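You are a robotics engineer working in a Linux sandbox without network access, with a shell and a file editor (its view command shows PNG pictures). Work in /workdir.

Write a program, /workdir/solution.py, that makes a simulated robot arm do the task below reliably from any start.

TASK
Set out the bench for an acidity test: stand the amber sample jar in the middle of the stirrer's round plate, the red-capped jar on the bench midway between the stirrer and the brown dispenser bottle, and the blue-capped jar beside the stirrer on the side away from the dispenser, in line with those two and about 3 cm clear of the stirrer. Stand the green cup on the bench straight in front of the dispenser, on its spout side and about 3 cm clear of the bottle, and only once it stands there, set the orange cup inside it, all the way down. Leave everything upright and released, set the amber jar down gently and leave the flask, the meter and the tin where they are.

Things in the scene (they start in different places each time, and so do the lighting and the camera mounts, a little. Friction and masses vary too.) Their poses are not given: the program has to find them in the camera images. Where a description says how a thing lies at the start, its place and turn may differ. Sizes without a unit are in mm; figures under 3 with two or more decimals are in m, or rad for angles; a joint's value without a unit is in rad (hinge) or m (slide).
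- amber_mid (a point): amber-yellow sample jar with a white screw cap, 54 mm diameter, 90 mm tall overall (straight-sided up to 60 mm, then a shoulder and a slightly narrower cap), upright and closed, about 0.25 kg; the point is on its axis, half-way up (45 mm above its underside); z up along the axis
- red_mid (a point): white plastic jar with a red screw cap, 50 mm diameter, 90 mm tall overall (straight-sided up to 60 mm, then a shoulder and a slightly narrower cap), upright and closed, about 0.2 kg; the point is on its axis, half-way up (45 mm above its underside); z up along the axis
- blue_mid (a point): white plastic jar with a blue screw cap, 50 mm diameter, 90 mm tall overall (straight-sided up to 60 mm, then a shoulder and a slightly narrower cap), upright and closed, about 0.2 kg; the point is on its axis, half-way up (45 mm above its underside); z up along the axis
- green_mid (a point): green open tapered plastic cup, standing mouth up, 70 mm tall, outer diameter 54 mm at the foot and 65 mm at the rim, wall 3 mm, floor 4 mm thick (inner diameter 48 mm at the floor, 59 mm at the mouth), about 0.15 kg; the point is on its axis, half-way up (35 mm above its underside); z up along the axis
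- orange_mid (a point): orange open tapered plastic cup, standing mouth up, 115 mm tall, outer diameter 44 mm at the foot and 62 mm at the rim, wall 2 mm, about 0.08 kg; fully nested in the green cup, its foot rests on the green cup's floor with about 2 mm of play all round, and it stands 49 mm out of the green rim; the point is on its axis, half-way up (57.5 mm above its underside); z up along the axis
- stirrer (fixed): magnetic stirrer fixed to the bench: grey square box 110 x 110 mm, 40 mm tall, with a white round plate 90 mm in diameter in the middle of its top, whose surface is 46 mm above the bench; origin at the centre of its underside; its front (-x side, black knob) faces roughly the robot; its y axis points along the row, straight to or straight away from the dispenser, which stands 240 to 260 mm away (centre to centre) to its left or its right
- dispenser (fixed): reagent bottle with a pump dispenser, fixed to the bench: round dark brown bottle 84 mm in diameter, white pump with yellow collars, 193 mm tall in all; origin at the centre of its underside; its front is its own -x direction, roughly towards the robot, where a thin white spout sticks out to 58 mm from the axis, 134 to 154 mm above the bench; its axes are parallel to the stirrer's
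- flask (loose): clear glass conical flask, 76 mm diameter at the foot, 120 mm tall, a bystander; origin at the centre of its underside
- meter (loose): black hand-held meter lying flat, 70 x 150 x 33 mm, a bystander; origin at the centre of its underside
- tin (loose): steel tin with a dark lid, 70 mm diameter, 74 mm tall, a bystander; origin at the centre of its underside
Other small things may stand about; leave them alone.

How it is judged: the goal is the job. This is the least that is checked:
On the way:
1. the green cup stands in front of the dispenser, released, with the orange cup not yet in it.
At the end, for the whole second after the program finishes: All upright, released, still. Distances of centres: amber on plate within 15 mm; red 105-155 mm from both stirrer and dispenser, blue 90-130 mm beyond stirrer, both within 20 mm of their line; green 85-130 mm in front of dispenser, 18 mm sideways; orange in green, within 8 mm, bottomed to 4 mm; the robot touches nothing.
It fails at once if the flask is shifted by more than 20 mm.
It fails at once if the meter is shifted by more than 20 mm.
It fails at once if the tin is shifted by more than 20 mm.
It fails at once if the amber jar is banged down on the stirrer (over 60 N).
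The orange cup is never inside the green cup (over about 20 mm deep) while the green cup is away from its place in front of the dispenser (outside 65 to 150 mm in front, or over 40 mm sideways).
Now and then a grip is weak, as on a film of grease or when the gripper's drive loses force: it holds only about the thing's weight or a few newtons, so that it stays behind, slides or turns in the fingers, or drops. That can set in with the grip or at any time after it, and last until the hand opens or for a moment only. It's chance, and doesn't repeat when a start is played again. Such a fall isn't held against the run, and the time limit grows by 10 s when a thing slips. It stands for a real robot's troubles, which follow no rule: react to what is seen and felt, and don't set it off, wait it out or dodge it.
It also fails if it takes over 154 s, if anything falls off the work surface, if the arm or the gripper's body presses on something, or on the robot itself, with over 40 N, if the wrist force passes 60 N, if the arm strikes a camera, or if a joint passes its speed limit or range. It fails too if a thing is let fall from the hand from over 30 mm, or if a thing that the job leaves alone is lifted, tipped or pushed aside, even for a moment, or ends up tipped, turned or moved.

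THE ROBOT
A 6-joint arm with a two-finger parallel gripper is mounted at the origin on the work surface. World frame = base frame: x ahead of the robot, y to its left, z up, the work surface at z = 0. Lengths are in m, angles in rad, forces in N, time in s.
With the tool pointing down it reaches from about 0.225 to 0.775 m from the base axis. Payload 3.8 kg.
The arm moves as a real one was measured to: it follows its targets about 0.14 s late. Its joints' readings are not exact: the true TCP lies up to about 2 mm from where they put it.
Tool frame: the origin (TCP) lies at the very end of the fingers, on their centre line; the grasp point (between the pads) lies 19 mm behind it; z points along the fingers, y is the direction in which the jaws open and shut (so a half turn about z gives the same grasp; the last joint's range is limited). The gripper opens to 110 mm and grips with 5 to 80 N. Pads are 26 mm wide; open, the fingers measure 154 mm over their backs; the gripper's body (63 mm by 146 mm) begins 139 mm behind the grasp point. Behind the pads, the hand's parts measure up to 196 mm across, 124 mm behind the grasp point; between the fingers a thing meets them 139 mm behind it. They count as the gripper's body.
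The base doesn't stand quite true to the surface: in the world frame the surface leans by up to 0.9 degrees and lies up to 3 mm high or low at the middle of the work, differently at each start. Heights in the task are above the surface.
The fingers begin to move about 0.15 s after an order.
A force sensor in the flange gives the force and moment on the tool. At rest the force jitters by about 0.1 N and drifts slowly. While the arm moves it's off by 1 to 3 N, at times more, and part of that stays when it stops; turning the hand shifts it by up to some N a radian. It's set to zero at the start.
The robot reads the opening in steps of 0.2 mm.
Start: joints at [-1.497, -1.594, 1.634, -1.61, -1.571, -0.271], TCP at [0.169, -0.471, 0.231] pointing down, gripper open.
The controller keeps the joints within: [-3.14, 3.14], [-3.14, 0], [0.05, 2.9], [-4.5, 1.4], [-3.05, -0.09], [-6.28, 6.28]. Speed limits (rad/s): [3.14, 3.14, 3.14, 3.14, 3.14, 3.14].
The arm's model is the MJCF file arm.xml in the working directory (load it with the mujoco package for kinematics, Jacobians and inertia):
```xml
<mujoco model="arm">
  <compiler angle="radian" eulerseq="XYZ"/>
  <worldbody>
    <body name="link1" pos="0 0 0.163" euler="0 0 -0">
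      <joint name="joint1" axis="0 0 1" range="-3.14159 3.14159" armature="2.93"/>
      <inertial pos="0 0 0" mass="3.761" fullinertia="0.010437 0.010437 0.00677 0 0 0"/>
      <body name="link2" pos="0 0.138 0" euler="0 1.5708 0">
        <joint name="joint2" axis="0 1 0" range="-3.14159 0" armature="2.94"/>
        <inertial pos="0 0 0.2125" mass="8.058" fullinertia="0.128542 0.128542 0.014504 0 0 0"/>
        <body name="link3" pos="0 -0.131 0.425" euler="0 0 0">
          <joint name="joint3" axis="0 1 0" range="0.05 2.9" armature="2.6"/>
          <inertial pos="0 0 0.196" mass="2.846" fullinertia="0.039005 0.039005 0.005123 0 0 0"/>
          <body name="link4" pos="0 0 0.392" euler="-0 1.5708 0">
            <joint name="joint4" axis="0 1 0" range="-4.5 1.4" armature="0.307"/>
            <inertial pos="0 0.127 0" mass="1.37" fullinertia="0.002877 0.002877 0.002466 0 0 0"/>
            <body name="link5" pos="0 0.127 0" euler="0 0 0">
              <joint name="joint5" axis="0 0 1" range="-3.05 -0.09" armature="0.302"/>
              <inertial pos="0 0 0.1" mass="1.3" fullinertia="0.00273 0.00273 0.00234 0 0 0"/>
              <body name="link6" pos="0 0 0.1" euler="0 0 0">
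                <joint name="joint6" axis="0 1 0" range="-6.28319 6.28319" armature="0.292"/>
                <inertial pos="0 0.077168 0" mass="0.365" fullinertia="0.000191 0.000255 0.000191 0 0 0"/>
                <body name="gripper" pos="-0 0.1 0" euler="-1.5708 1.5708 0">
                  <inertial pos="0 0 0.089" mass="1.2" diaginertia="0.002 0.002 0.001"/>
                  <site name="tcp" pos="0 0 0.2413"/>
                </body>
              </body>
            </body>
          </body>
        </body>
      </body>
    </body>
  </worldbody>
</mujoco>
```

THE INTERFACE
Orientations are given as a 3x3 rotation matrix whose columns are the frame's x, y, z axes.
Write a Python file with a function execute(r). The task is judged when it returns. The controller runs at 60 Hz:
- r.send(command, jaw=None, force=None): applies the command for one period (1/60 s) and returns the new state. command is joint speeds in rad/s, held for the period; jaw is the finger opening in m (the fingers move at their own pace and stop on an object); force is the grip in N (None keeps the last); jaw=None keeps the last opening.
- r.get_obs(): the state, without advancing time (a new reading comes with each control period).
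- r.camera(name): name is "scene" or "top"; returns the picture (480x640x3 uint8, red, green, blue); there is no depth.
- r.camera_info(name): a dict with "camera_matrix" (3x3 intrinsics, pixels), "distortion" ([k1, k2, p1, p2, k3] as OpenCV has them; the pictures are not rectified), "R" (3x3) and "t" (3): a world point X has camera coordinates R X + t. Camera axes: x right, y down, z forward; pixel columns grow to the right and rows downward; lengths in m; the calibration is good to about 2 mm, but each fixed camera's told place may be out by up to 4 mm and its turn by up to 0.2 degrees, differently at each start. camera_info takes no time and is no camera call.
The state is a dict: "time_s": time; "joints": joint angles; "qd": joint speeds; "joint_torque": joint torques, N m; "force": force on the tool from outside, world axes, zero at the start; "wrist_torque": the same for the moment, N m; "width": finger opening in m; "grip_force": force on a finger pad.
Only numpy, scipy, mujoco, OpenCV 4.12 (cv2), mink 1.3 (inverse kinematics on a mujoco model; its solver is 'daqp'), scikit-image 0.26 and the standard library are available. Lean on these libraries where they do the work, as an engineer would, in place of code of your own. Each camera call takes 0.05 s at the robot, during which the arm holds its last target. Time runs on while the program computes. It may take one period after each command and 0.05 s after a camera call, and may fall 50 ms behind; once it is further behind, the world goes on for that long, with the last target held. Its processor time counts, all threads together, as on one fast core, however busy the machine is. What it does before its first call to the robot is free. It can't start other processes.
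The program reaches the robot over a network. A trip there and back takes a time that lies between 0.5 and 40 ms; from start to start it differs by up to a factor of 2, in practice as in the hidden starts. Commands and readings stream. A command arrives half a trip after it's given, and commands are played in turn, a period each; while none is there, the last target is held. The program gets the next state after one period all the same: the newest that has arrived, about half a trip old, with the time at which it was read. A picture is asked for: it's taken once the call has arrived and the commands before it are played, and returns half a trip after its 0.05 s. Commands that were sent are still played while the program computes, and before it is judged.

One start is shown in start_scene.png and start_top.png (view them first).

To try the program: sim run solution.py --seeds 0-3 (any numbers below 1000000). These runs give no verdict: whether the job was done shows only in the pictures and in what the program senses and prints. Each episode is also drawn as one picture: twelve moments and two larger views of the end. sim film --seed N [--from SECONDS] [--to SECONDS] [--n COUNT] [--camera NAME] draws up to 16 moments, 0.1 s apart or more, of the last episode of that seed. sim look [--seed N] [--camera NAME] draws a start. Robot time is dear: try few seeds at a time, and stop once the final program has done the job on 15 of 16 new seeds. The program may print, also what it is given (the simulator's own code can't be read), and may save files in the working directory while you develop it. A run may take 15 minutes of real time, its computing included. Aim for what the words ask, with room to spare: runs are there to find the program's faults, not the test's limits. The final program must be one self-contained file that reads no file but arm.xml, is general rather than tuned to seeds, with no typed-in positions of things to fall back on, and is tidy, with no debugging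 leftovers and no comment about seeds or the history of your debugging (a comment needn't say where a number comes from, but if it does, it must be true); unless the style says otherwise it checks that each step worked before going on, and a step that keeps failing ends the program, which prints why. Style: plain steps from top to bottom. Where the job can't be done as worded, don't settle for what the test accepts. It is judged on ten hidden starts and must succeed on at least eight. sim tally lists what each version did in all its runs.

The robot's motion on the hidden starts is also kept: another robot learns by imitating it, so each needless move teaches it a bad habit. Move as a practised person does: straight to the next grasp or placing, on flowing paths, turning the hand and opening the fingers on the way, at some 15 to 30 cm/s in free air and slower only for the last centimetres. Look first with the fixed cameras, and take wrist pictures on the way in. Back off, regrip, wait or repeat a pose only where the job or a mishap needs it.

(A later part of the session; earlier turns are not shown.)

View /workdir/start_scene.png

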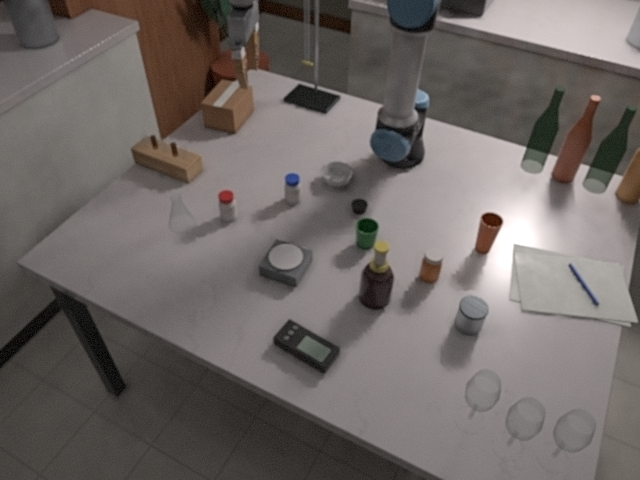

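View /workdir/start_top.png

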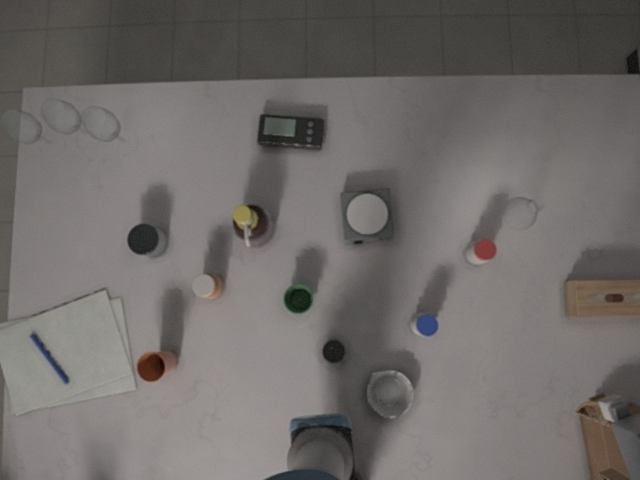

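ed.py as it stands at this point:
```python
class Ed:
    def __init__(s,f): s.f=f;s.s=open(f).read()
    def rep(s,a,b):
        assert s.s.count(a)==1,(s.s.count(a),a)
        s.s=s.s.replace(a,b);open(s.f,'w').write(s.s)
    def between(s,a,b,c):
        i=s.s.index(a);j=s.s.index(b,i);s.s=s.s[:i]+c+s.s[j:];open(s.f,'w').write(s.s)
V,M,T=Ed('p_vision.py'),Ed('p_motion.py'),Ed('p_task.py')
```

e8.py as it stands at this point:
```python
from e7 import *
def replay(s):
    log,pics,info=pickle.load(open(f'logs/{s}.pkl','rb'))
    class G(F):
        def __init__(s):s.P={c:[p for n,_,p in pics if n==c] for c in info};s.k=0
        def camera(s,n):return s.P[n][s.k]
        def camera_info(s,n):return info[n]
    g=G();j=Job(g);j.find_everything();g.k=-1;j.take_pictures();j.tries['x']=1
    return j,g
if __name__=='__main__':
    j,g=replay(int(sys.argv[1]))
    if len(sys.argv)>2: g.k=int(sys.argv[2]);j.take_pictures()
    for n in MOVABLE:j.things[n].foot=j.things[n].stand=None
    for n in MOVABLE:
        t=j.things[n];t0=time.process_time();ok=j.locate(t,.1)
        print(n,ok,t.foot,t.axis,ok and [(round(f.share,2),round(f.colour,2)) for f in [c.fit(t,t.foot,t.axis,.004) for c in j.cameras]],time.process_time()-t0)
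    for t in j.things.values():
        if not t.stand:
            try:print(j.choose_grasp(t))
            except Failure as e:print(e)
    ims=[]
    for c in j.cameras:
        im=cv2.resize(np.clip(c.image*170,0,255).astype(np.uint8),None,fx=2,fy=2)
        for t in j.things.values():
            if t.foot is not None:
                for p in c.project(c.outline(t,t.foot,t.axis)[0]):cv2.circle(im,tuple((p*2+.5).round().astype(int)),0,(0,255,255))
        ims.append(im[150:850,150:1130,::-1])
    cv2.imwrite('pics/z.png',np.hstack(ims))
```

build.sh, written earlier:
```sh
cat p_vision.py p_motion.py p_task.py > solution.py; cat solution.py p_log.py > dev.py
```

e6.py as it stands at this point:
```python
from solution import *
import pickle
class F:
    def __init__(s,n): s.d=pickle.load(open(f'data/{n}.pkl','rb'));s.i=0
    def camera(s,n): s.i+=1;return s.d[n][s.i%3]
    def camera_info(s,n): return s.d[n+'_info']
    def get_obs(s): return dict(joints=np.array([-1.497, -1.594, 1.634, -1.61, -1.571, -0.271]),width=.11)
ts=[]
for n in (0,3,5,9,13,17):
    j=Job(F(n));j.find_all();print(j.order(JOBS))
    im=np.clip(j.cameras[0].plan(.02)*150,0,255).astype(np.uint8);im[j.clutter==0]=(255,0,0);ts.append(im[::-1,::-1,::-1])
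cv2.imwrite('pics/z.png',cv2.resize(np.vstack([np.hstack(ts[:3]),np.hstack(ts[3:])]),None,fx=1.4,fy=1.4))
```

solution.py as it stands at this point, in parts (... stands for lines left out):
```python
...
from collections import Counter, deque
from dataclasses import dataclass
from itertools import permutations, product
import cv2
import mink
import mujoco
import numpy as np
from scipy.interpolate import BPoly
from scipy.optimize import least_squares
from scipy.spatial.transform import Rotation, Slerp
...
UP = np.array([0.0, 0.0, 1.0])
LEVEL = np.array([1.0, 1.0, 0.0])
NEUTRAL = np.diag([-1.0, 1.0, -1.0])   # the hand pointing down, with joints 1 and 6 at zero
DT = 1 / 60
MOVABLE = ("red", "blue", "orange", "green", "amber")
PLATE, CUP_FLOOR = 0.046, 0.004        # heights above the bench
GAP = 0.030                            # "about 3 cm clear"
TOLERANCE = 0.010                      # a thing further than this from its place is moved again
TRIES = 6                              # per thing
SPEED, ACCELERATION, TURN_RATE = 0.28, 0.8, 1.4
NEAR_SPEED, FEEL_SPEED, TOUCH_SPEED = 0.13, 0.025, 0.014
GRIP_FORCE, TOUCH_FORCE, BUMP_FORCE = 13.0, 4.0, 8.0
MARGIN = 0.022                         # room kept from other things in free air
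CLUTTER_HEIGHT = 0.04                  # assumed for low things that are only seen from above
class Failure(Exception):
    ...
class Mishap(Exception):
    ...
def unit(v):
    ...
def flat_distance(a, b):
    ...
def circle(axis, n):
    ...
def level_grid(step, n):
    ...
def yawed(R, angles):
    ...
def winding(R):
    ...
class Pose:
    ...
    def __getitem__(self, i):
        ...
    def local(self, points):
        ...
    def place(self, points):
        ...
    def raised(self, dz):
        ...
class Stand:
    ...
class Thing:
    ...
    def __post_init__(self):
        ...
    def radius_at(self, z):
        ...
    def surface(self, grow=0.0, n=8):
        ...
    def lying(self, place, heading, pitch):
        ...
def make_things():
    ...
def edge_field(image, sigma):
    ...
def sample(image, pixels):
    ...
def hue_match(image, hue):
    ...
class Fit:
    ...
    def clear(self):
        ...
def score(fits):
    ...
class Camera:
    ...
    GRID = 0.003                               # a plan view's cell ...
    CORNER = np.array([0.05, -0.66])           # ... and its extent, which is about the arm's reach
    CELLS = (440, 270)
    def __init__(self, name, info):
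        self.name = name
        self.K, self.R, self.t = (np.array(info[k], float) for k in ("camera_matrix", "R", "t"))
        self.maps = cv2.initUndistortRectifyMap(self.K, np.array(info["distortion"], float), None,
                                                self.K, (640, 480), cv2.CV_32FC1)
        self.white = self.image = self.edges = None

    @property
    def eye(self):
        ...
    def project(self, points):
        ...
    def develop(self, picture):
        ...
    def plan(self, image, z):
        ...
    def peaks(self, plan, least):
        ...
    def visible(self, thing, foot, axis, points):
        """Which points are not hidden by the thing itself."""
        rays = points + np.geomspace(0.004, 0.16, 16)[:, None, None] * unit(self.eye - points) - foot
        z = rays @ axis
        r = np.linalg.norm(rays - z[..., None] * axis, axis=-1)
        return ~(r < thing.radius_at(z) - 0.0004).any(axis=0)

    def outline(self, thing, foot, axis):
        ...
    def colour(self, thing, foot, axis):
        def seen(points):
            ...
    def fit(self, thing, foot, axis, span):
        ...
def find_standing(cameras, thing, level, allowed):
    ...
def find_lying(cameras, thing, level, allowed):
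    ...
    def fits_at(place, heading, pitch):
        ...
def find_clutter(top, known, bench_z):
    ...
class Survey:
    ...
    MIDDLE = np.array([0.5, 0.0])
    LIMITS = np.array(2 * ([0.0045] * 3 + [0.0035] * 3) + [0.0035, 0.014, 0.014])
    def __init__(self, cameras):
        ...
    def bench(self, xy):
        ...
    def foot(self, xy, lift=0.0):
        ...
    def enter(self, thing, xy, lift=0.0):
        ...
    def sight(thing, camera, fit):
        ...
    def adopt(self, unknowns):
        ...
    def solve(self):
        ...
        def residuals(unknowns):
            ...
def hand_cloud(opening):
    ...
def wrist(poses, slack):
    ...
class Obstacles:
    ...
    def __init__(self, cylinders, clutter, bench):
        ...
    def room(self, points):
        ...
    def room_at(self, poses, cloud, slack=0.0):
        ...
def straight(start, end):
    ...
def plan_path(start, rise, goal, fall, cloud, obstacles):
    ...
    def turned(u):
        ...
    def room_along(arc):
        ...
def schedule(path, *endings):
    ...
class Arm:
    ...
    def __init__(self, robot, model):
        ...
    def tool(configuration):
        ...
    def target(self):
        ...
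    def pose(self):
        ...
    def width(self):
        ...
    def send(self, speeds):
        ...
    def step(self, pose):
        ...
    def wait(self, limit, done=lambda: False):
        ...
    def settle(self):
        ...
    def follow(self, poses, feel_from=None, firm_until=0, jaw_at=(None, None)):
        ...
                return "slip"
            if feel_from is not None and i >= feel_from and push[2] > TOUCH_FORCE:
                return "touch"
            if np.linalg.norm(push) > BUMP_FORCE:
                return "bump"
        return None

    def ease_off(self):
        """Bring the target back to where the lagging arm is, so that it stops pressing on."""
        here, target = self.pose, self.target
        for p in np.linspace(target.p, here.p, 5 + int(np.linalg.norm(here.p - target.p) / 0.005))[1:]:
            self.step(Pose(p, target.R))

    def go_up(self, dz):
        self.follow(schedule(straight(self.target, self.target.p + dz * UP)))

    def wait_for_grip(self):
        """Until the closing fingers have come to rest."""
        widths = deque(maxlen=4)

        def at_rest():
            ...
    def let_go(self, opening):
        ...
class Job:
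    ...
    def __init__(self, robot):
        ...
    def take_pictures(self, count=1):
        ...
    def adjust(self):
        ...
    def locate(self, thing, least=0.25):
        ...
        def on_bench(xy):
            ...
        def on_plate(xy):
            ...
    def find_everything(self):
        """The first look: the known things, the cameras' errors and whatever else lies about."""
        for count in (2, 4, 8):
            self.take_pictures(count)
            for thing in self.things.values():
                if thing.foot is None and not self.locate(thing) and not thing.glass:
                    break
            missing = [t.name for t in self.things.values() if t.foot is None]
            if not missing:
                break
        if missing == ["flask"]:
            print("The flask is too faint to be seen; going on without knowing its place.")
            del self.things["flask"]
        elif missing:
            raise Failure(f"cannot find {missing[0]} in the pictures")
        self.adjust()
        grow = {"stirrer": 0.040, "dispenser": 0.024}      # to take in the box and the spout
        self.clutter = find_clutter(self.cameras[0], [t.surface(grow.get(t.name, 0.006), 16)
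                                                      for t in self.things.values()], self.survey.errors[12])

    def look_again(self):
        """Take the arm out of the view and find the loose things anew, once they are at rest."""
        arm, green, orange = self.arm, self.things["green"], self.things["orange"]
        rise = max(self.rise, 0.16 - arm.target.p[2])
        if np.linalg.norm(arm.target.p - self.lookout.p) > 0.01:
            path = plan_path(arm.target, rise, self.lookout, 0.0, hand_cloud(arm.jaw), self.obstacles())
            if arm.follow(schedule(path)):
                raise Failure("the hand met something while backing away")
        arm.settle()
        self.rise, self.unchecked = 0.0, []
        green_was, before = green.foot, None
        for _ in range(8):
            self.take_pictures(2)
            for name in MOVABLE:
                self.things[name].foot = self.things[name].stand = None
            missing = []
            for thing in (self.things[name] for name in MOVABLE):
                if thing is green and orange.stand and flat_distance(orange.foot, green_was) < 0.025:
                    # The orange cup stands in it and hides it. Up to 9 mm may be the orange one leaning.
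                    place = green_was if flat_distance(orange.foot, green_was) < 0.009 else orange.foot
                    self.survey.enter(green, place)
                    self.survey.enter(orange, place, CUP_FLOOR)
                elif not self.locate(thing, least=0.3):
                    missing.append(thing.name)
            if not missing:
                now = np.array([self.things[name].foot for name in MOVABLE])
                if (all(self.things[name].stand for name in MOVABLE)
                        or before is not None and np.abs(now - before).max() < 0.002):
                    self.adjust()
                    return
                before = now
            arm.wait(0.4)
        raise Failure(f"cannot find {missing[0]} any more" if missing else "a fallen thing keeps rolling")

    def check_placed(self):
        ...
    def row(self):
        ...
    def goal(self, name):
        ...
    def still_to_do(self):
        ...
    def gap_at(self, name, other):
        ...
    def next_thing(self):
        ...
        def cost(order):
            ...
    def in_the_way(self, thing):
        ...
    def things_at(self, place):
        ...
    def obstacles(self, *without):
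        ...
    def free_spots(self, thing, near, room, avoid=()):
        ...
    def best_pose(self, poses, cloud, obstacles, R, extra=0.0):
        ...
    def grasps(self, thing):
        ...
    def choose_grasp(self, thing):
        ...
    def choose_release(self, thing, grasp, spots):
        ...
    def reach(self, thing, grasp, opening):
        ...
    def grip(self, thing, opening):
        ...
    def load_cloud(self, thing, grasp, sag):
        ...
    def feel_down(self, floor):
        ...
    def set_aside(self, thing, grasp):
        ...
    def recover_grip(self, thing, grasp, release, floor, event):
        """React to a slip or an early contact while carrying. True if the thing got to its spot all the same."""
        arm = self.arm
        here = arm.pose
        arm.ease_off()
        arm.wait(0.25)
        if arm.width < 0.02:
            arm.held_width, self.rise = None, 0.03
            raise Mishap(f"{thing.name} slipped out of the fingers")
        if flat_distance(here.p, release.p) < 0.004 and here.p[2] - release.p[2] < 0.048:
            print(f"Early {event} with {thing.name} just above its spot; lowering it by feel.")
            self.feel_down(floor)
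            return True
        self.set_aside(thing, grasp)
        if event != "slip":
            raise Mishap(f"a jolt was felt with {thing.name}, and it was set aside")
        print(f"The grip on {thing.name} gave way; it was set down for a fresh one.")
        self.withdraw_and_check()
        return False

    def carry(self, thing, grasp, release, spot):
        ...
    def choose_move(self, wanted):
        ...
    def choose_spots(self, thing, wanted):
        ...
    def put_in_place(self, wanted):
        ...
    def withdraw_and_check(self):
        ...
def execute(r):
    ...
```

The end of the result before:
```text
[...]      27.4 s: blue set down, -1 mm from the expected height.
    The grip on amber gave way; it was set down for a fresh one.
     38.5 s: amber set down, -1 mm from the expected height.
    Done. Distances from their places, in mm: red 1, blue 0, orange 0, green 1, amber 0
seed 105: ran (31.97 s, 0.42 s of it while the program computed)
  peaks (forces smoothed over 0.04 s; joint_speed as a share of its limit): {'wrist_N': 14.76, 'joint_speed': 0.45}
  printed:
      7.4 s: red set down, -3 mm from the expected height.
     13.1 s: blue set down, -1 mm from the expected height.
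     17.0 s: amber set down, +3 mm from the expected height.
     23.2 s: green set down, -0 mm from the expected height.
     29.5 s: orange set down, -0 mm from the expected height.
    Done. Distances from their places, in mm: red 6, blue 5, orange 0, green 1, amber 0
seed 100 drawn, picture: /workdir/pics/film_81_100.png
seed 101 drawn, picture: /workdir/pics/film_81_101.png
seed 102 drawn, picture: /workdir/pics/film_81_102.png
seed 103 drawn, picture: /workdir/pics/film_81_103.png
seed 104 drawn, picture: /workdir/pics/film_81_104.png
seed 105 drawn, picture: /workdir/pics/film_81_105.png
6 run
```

```bash
cd /workdir; cat > ends.py <<'E'
import sys,cv2,glob,numpy as np,os
ts=[]
for s in sys.argv[1:]:
    im=cv2.imread(max(glob.glob(f'pics/film_*_{s}.png'),key=os.path.getmtime))[675:]
    t=cv2.resize(np.hstack([im[90:330,90:510],im[130:370,730:1130]]),None,fx=1.2,fy=1.2,interpolation=cv2.INTER_CUBIC);t=cv2.convertScaleAbs(t,alpha=1.3);cv2.putText(t,s,(5,20),0,.7,(0,0,255),2);ts.append(t)
cv2.imwrite('pics/z.png',np.vstack([np.hstack(ts[i:i+2]) for i in range(0,len(ts),2)]))
E
python ends.py 100 101 102 103 104 105
```

View /workdir/pics/z.png

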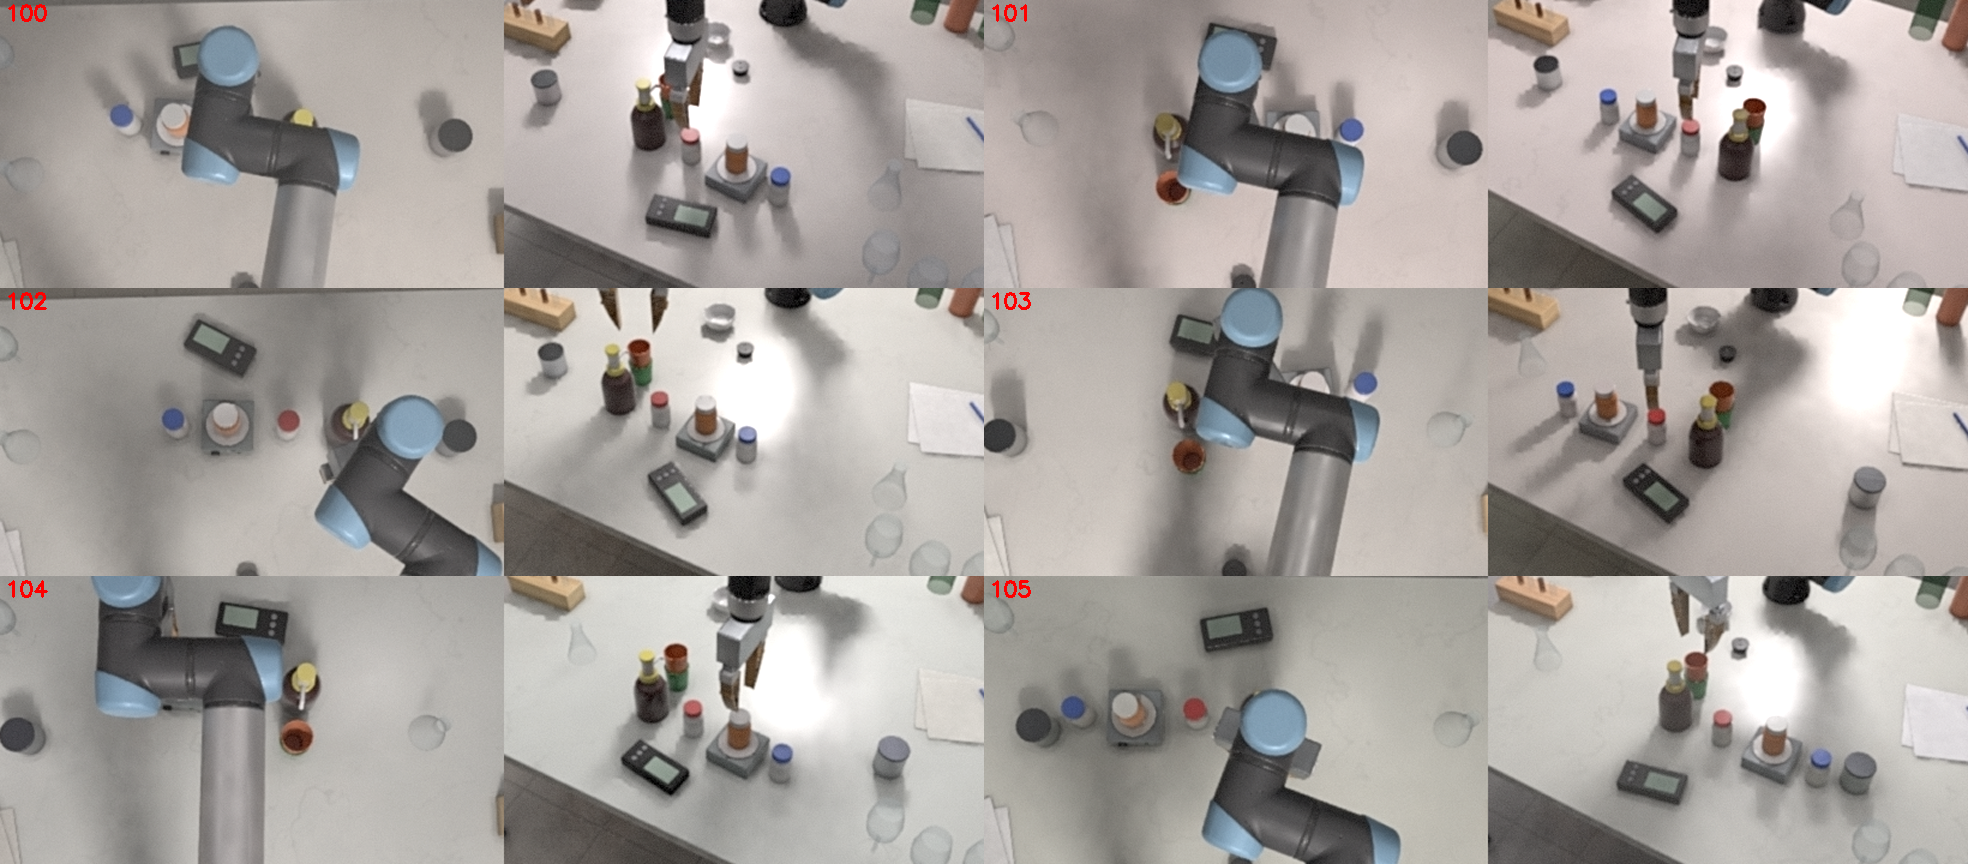

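```bash
cd /workdir; sim run solution.py --seeds 106-110 > f1.log; sim run solution.py --seeds 111-115 > f2.log; cat f1.log f2.log | grep -v -e 'printed' -e drawn -e ' [-+][0-3] mm from'; python ends.py $(seq 106 115)
```

View /workdir/pics/z.png

```text
seed 106: ran (29.99 s, 0.39 s of it while the program computed)
  peaks (forces smoothed over 0.04 s; joint_speed as a share of its limit): {'wrist_N': 14.3, 'joint_speed': 0.51}
    Done. Distances from their places, in mm: red 2, blue 0, orange 1, green 1, amber 1
seed 107: ran (29.99 s, 0.33 s of it while the program computed)
  peaks (forces smoothed over 0.04 s; joint_speed as a share of its limit): {'wrist_N': 10.94, 'joint_speed': 0.46}
    Done. Distances from their places, in mm: red 2, blue 2, orange 2, green 2, amber 1
seed 108: ran (30.35 s, 0.28 s of it while the program computed)
  peaks (forces smoothed over 0.04 s; joint_speed as a share of its limit): {'wrist_N': 18.92, 'joint_speed': 0.38}
     22.8 s: green set down, -5 mm from the expected height.
    Done. Distances from their places, in mm: red 1, blue 1, orange 1, green 1, amber 3
seed 109: ran (39.41 s, 1.02 s of it while the program computed)
  peaks (forces smoothed over 0.04 s; joint_speed as a share of its limit): {'wrist_N': 10.63, 'joint_speed': 0.51}
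    Looking again: green is not seen where it was put.
    Done. Distances from their places, in mm: red 4, blue 2, orange 2, green 3, amber 3
seed 110: ran (32.77 s, 0.55 s of it while the program computed)
  peaks (forces smoothed over 0.04 s; joint_speed as a share of its limit): {'wrist_N': 14.33, 'joint_speed': 0.43}
      5.5 s: blue set down, +4 mm from the expected height.
    Done. Distances from their places, in mm: red 1, blue 8, orange 0, green 1, amber 2
5 run
seed 111: ran (32.57 s, 0.72 s of it while the program computed)
  peaks (forces smoothed over 0.04 s; joint_speed as a share of its limit): {'wrist_N': 13.44, 'joint_speed': 0.57}
    Done. Distances from their places, in mm: red 2, blue 5, orange 0, green 2, amber 3
seed 112: ran (28.94 s, 0.48 s of it while the program computed)
  peaks (forces smoothed over 0.04 s; joint_speed as a share of its limit): {'wrist_N': 12.97, 'joint_speed': 0.5}
    Done. Distances from their places, in mm: red 2, blue 1, orange 0, green 1, amber 1
seed 113: ran (30.42 s, 0.46 s of it while the program computed)
  peaks (forces smoothed over 0.04 s; joint_speed as a share of its limit): {'wrist_N': 12.45, 'joint_speed': 0.36}
    Done. Distances from their places, in mm: red 3, blue 1, orange 0, green 2, amber 0
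seed 114: ran (35.89 s, 0.76 s of it while the program computed)
  peaks (forces smoothed over 0.04 s; joint_speed as a share of its limit): {'wrist_N': 12.24, 'joint_speed': 0.27}
    The grip on blue gave way; it was set down for a fresh one.
    Done. Distances from their places, in mm: red 2, blue 2, orange 2, green 3, amber 3
seed 115: ran (45.68 s, 0.96 s of it while the program computed)
  peaks (forces smoothed over 0.04 s; joint_speed as a share of its limit): {'wrist_N': 41.8, 'joint_speed': 0.49}
    Looking again: green is not seen where it was put.
    The grip on red gave way; it was set down for a fresh one.
    Done. Distances from their places, in mm: red 2, blue 1, orange 1, green 7, amber 2
5 run
```

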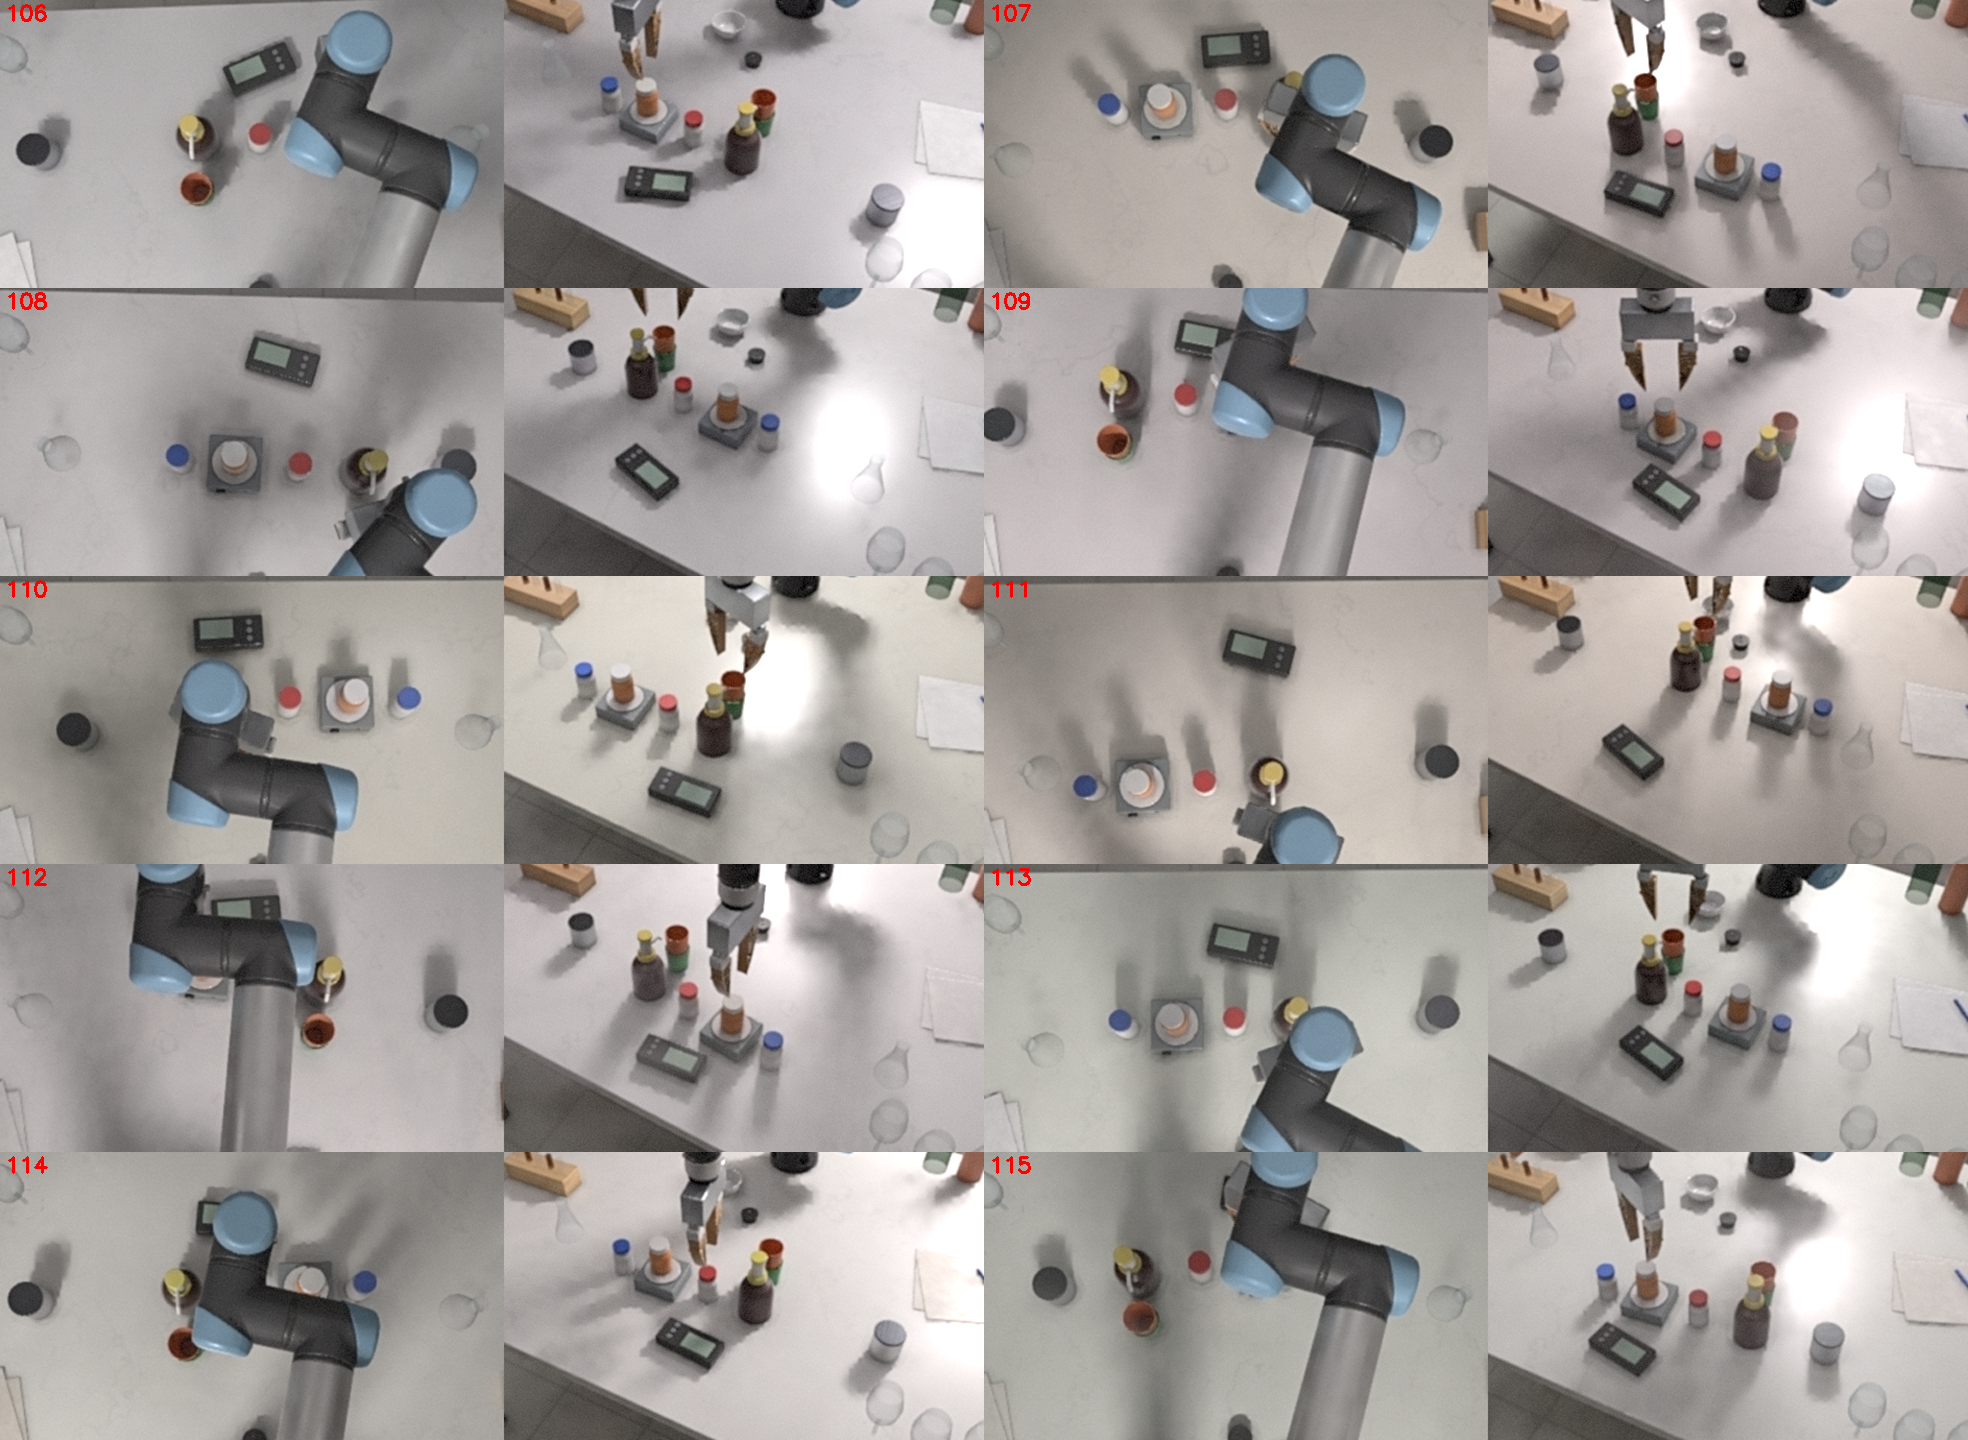

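```bash
cd /workdir; grep -A10 -e 'seed 109: ' -e 'seed 115: ' f1.log f2.log | cut -d- -f2- | grep -v -e peaks; sim film --seed 115 --from 4 --to 12 --n 12 --camera top;  sim film --seed 109 --from 4 --to 14 --n 12 --camera top
```

```text
f1.log:seed 109: ran (39.41 s, 1.02 s of it while the program computed)
  printed:
      6.6 s: red set down, +0 mm from the expected height.
     12.2 s: green set down, +0 mm from the expected height.
    Looking again: green is not seen where it was put.
     26.4 s: orange set down, +0 mm from the expected height.
     32.4 s: blue set down, +3 mm from the expected height.
     36.9 s: amber set down, -0 mm from the expected height.
    Done. Distances from their places, in mm: red 4, blue 2, orange 2, green 3, amber 3
seed 110: ran (32.77 s, 0.55 s of it while the program computed)
-
f2.log:seed 115: ran (45.68 s, 0.96 s of it while the program computed)
  printed:
      5.9 s: blue set down, -1 mm from the expected height.
     13.0 s: green set down, +0 mm from the expected height.
    Looking again: green is not seen where it was put.
    The grip on red gave way; it was set down for a fresh one.
     30.5 s: red set down, -0 mm from the expected height.
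     37.0 s: orange set down, -0 mm from the expected height.
     43.1 s: amber set down, -0 mm from the expected height.
    Done. Distances from their places, in mm: red 2, blue 1, orange 1, green 7, amber 2
picture: /workdir/pics/part_4_115.png
picture: /workdir/pics/part_5_109.png
```

```bash
cd /workdir; sim film --seed 115 --from 15 --to 27 --n 16 --camera scene; sim film --seed 115 --from 14.5 --to 16.5 --n 4 --camera top;  sim film --seed 109 --from 13.5 --to 15.5 --n 4 --camera top; python -c "
import cv2,numpy as np
ims=[cv2.imread(f'pics/{n}.png') for n in ('part_6_115','part_7_115','part_8_109')];print([i.shape for i in ims])
cv2.imwrite('pics/z.png',np.vstack([cv2.resize(i,(1600,i.shape[0]*1600//i.shape[1])) for i in ims]))"
```

View /workdir/pics/z.png

```text
picture: /workdir/pics/part_6_115.png
picture: /workdir/pics/part_7_115.png
picture: /workdir/pics/part_8_109.png
[(900, 1200, 3), (900, 1200, 3), (900, 1200, 3)]
```

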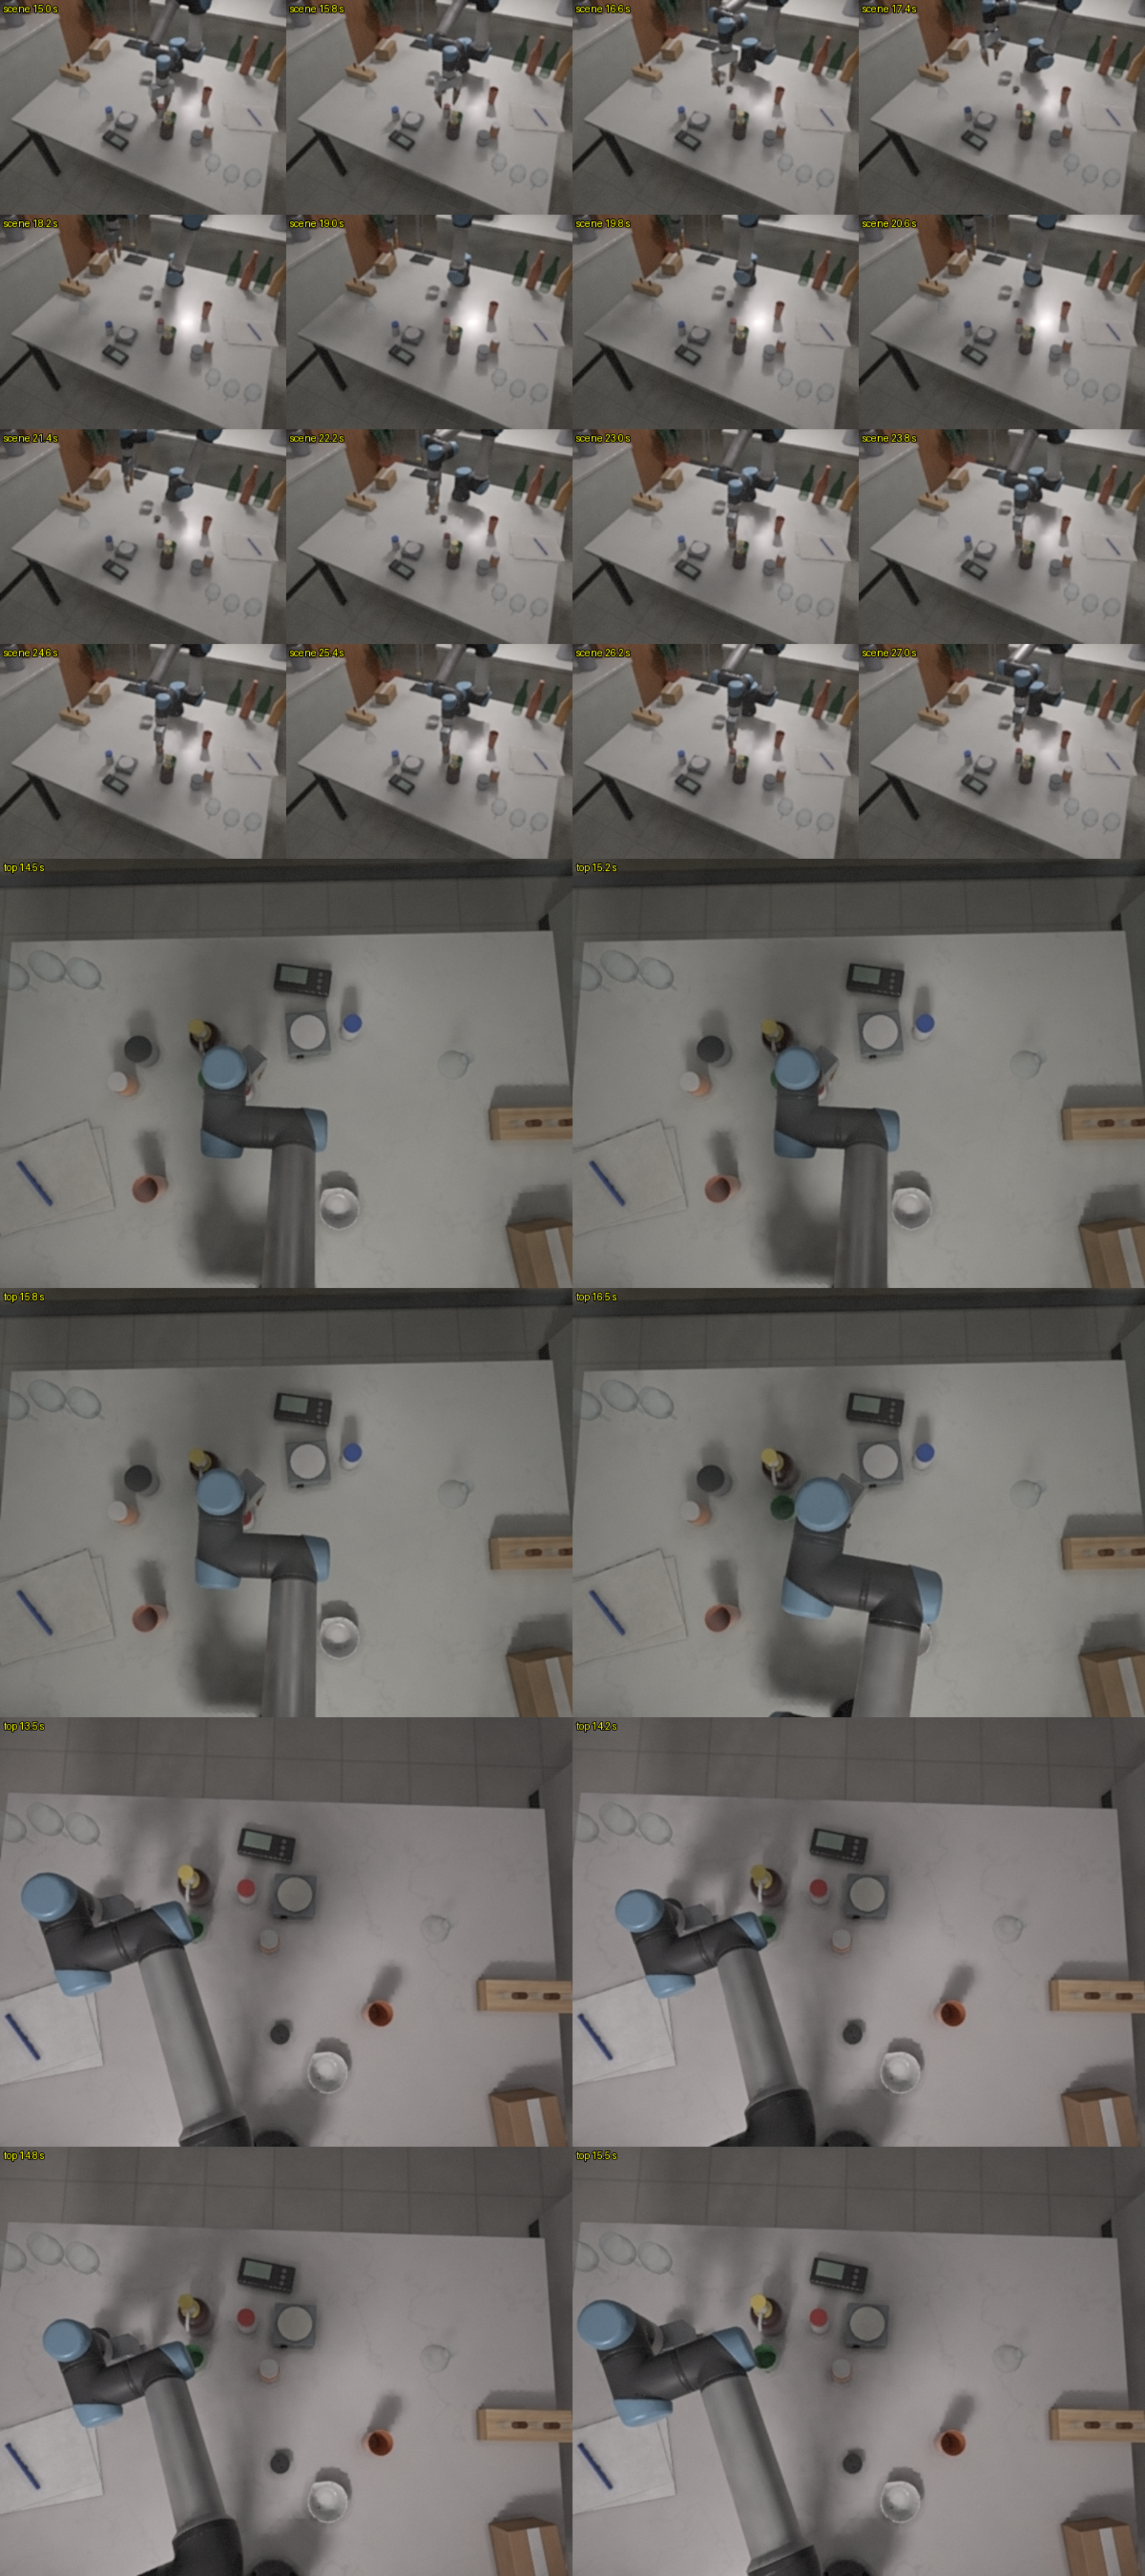

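```bash
cd /workdir; cp solution.py v1.bak; python - <<'E'
from ed import *
V.rep("        self.white = self.image = self.edges = None\n","        self.white = self.image = self.edges = None\n        self.screen = None                     # a tall fixed thing that may hide others\n")
V.rep('''        """Which points are not hidden by the thing itself."""
        rays = points + np.geomspace(0.004, 0.16, 16)[:, None, None] * unit(self.eye - points) - foot
        z = rays @ axis
        r = np.linalg.norm(rays - z[..., None] * axis, axis=-1)
        return ~(r < thing.radius_at(z) - 0.0004).any(axis=0)
''','''        """Which points are hidden neither by the thing itself nor by the screen."""
        sight = unit(self.eye - points)
        rays = points + np.geomspace(0.004, 0.16, 16)[:, None, None] * sight - foot
        z = rays @ axis
        r = np.linalg.norm(rays - z[..., None] * axis, axis=-1)
        seen = ~(r < thing.radius_at(z) - 0.0004).any(axis=0)
        if self.screen:
            rays = points + np.arange(0.02, 0.26, 0.008)[:, None, None] * sight - self.screen.foot
            r = np.linalg.norm(rays[..., :2], axis=-1)
            unscreened = seen & ~(r < 1.15 * self.screen.radius_at(rays[..., 2])).any(axis=0)
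            if unscreened.sum() > 0.25 * seen.sum():       # less than that is too little to judge by
                return unscreened
        return seen
''')
T.rep('''        self.adjust()
        grow =''','''        self.adjust()
        self.cameras[1].screen = self.things["dispenser"]      # it stands between that camera and the cups
        grow =''')
M.between("    def ease_off","    def go_up",'''    def ease_off(self):
        """Bring the target back to where the lagging arm is, but never down, so that it stops pressing on."""
        back, target = self.pose.p, self.target
        back[2] = max(back[2], target.p[2])
        for p in np.linspace(target.p, back, 5 + int(np.linalg.norm(back - target.p) / 0.005))[1:]:
            self.step(Pose(p, target.R))

''')
T.rep('''            arm.held_width, self.rise = None, 0.03
            raise Mishap(f"{thing.name} slipped out of the fingers")
''','''            arm.held_width, self.rise = None, 0.03
            if not thing.stand or flat_distance(here.p, grasp.p) > 0.02:
                raise Mishap(f"{thing.name} slipped out of the fingers")
            print(f"The fingers slid off {thing.name} as they lifted it.")
            self.survey.enter(thing, thing.foot, thing.stand.lift)
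            self.unchecked.append(thing)
            self.withdraw_and_check()
            return False
''')
E
sh build.sh; cat > e14.py <<'E'
from e8 import *
for s in (1,2,3,5,6,7,9,10,11,13,15,18,19,20,21,24,25,27):
    j,g=replay(s);t=j.things['green'];o=j.things['orange'];c=j.cameras[1];scr=c.screen;line=f"{s} y={scr.foot[1]:.2f} "
    goal=j.goal('green');first=True
    for k in range(2,len(g.P['top'])):
        g.k=k;j.take_pictures();A=j.cameras[0].fit(t,goal,UP,.008)
        if A.clear and A.share>.7:
            c.screen=None;B0=c.fit(t,A.foot,UP,.008);c.screen=scr;B=c.fit(t,A.foot,UP,.008)
            line+='| %.2f %.2f e%.1f -> %.2f %.2f e%.1f '%(B0.share,B0.colour,1e3*flat_distance(B0.foot,A.foot),B.share,B.colour,1e3*flat_distance(B.foot,A.foot));break
    g.k=0;j.take_pictures();E=c.fit(t,goal,UP,.008);g.k=-1;j.take_pictures();O=c.fit(o,goal+.004*UP,UP,.01)
    print(line,' empty %.2f %.2f'%(E.share,E.colour),' orange %.2f %.2f'%(O.share,O.colour))
E
python e14.py
```

```text
1 y=0.23 | 0.54 0.20 e1.6 -> 0.95 0.65 e1.7   empty 0.08 0.00  orange 0.84 0.76
2 y=-0.09 | 0.59 0.78 e0.6 -> 0.72 0.91 e1.8   empty 0.16 0.00  orange 0.35 0.71
3 y=0.05 | 0.63 0.74 e2.9 -> 0.88 0.92 e1.6   empty 0.15 0.00  orange 0.85 0.71
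5 y=0.18 | 0.32 0.59 e2.5 -> 0.82 0.92 e2.5   empty -0.08 0.00  orange 0.84 0.78
6 y=-0.05 | 0.72 0.36 e2.9 -> 0.83 0.43 e1.6   empty 0.19 0.00  orange 0.68 0.65
7 y=0.04 | 0.79 0.75 e1.3 -> 0.87 0.88 e1.3   empty 0.09 0.00  orange 0.81 0.69
9 y=0.13 | 0.35 0.48 e6.5 -> 0.88 0.89 e2.4   empty 0.00 0.00  orange 0.81 0.79
10 y=-0.17 | 0.88 0.76 e0.4 -> 0.90 0.84 e0.9   empty 0.17 0.01  orange 0.74 0.64
11 y=-0.15 | 0.84 0.86 e0.6 -> 0.87 0.88 e0.9   empty 0.17 0.00  orange 0.78 0.67
13 y=0.11 | 0.64 0.69 e0.9 -> 0.94 0.92 e2.3   empty 0.06 0.00  orange 0.87 0.71
15 y=-0.15 | 0.80 0.86 e1.8 -> 0.85 0.98 e2.0   empty 0.23 0.00  orange 0.75 0.75
18 y=0.17 | 0.60 0.65 e0.6 -> 0.86 0.85 e2.0   empty 0.01 0.00  orange 0.88 0.67
19 y=0.02 | 0.69 0.78 e0.4 -> 0.82 0.91 e1.6   empty 0.17 0.00  orange 0.80 0.74
20 y=0.05 | 0.49 0.65 e0.6 -> 0.88 0.84 e2.0   empty 0.11 0.00  orange 0.87 0.62
21 y=-0.07 | 0.85 0.80 e1.8 -> 0.90 0.88 e1.8   empty 0.29 0.00  orange 0.83 0.65
24 y=0.23 | 0.51 0.35 e7.6 -> 0.88 0.95 e2.4   empty 0.30 0.00  orange 0.86 0.75
25 y=-0.23 | 0.88 0.89 e1.1 -> 0.91 0.97 e2.0   empty 0.13 0.00  orange 0.72 0.69
27 y=0.23 | 0.65 0.35 e4.6 -> 0.91 0.82 e2.0   empty 0.08 0.00  orange 0.85 0.80
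```

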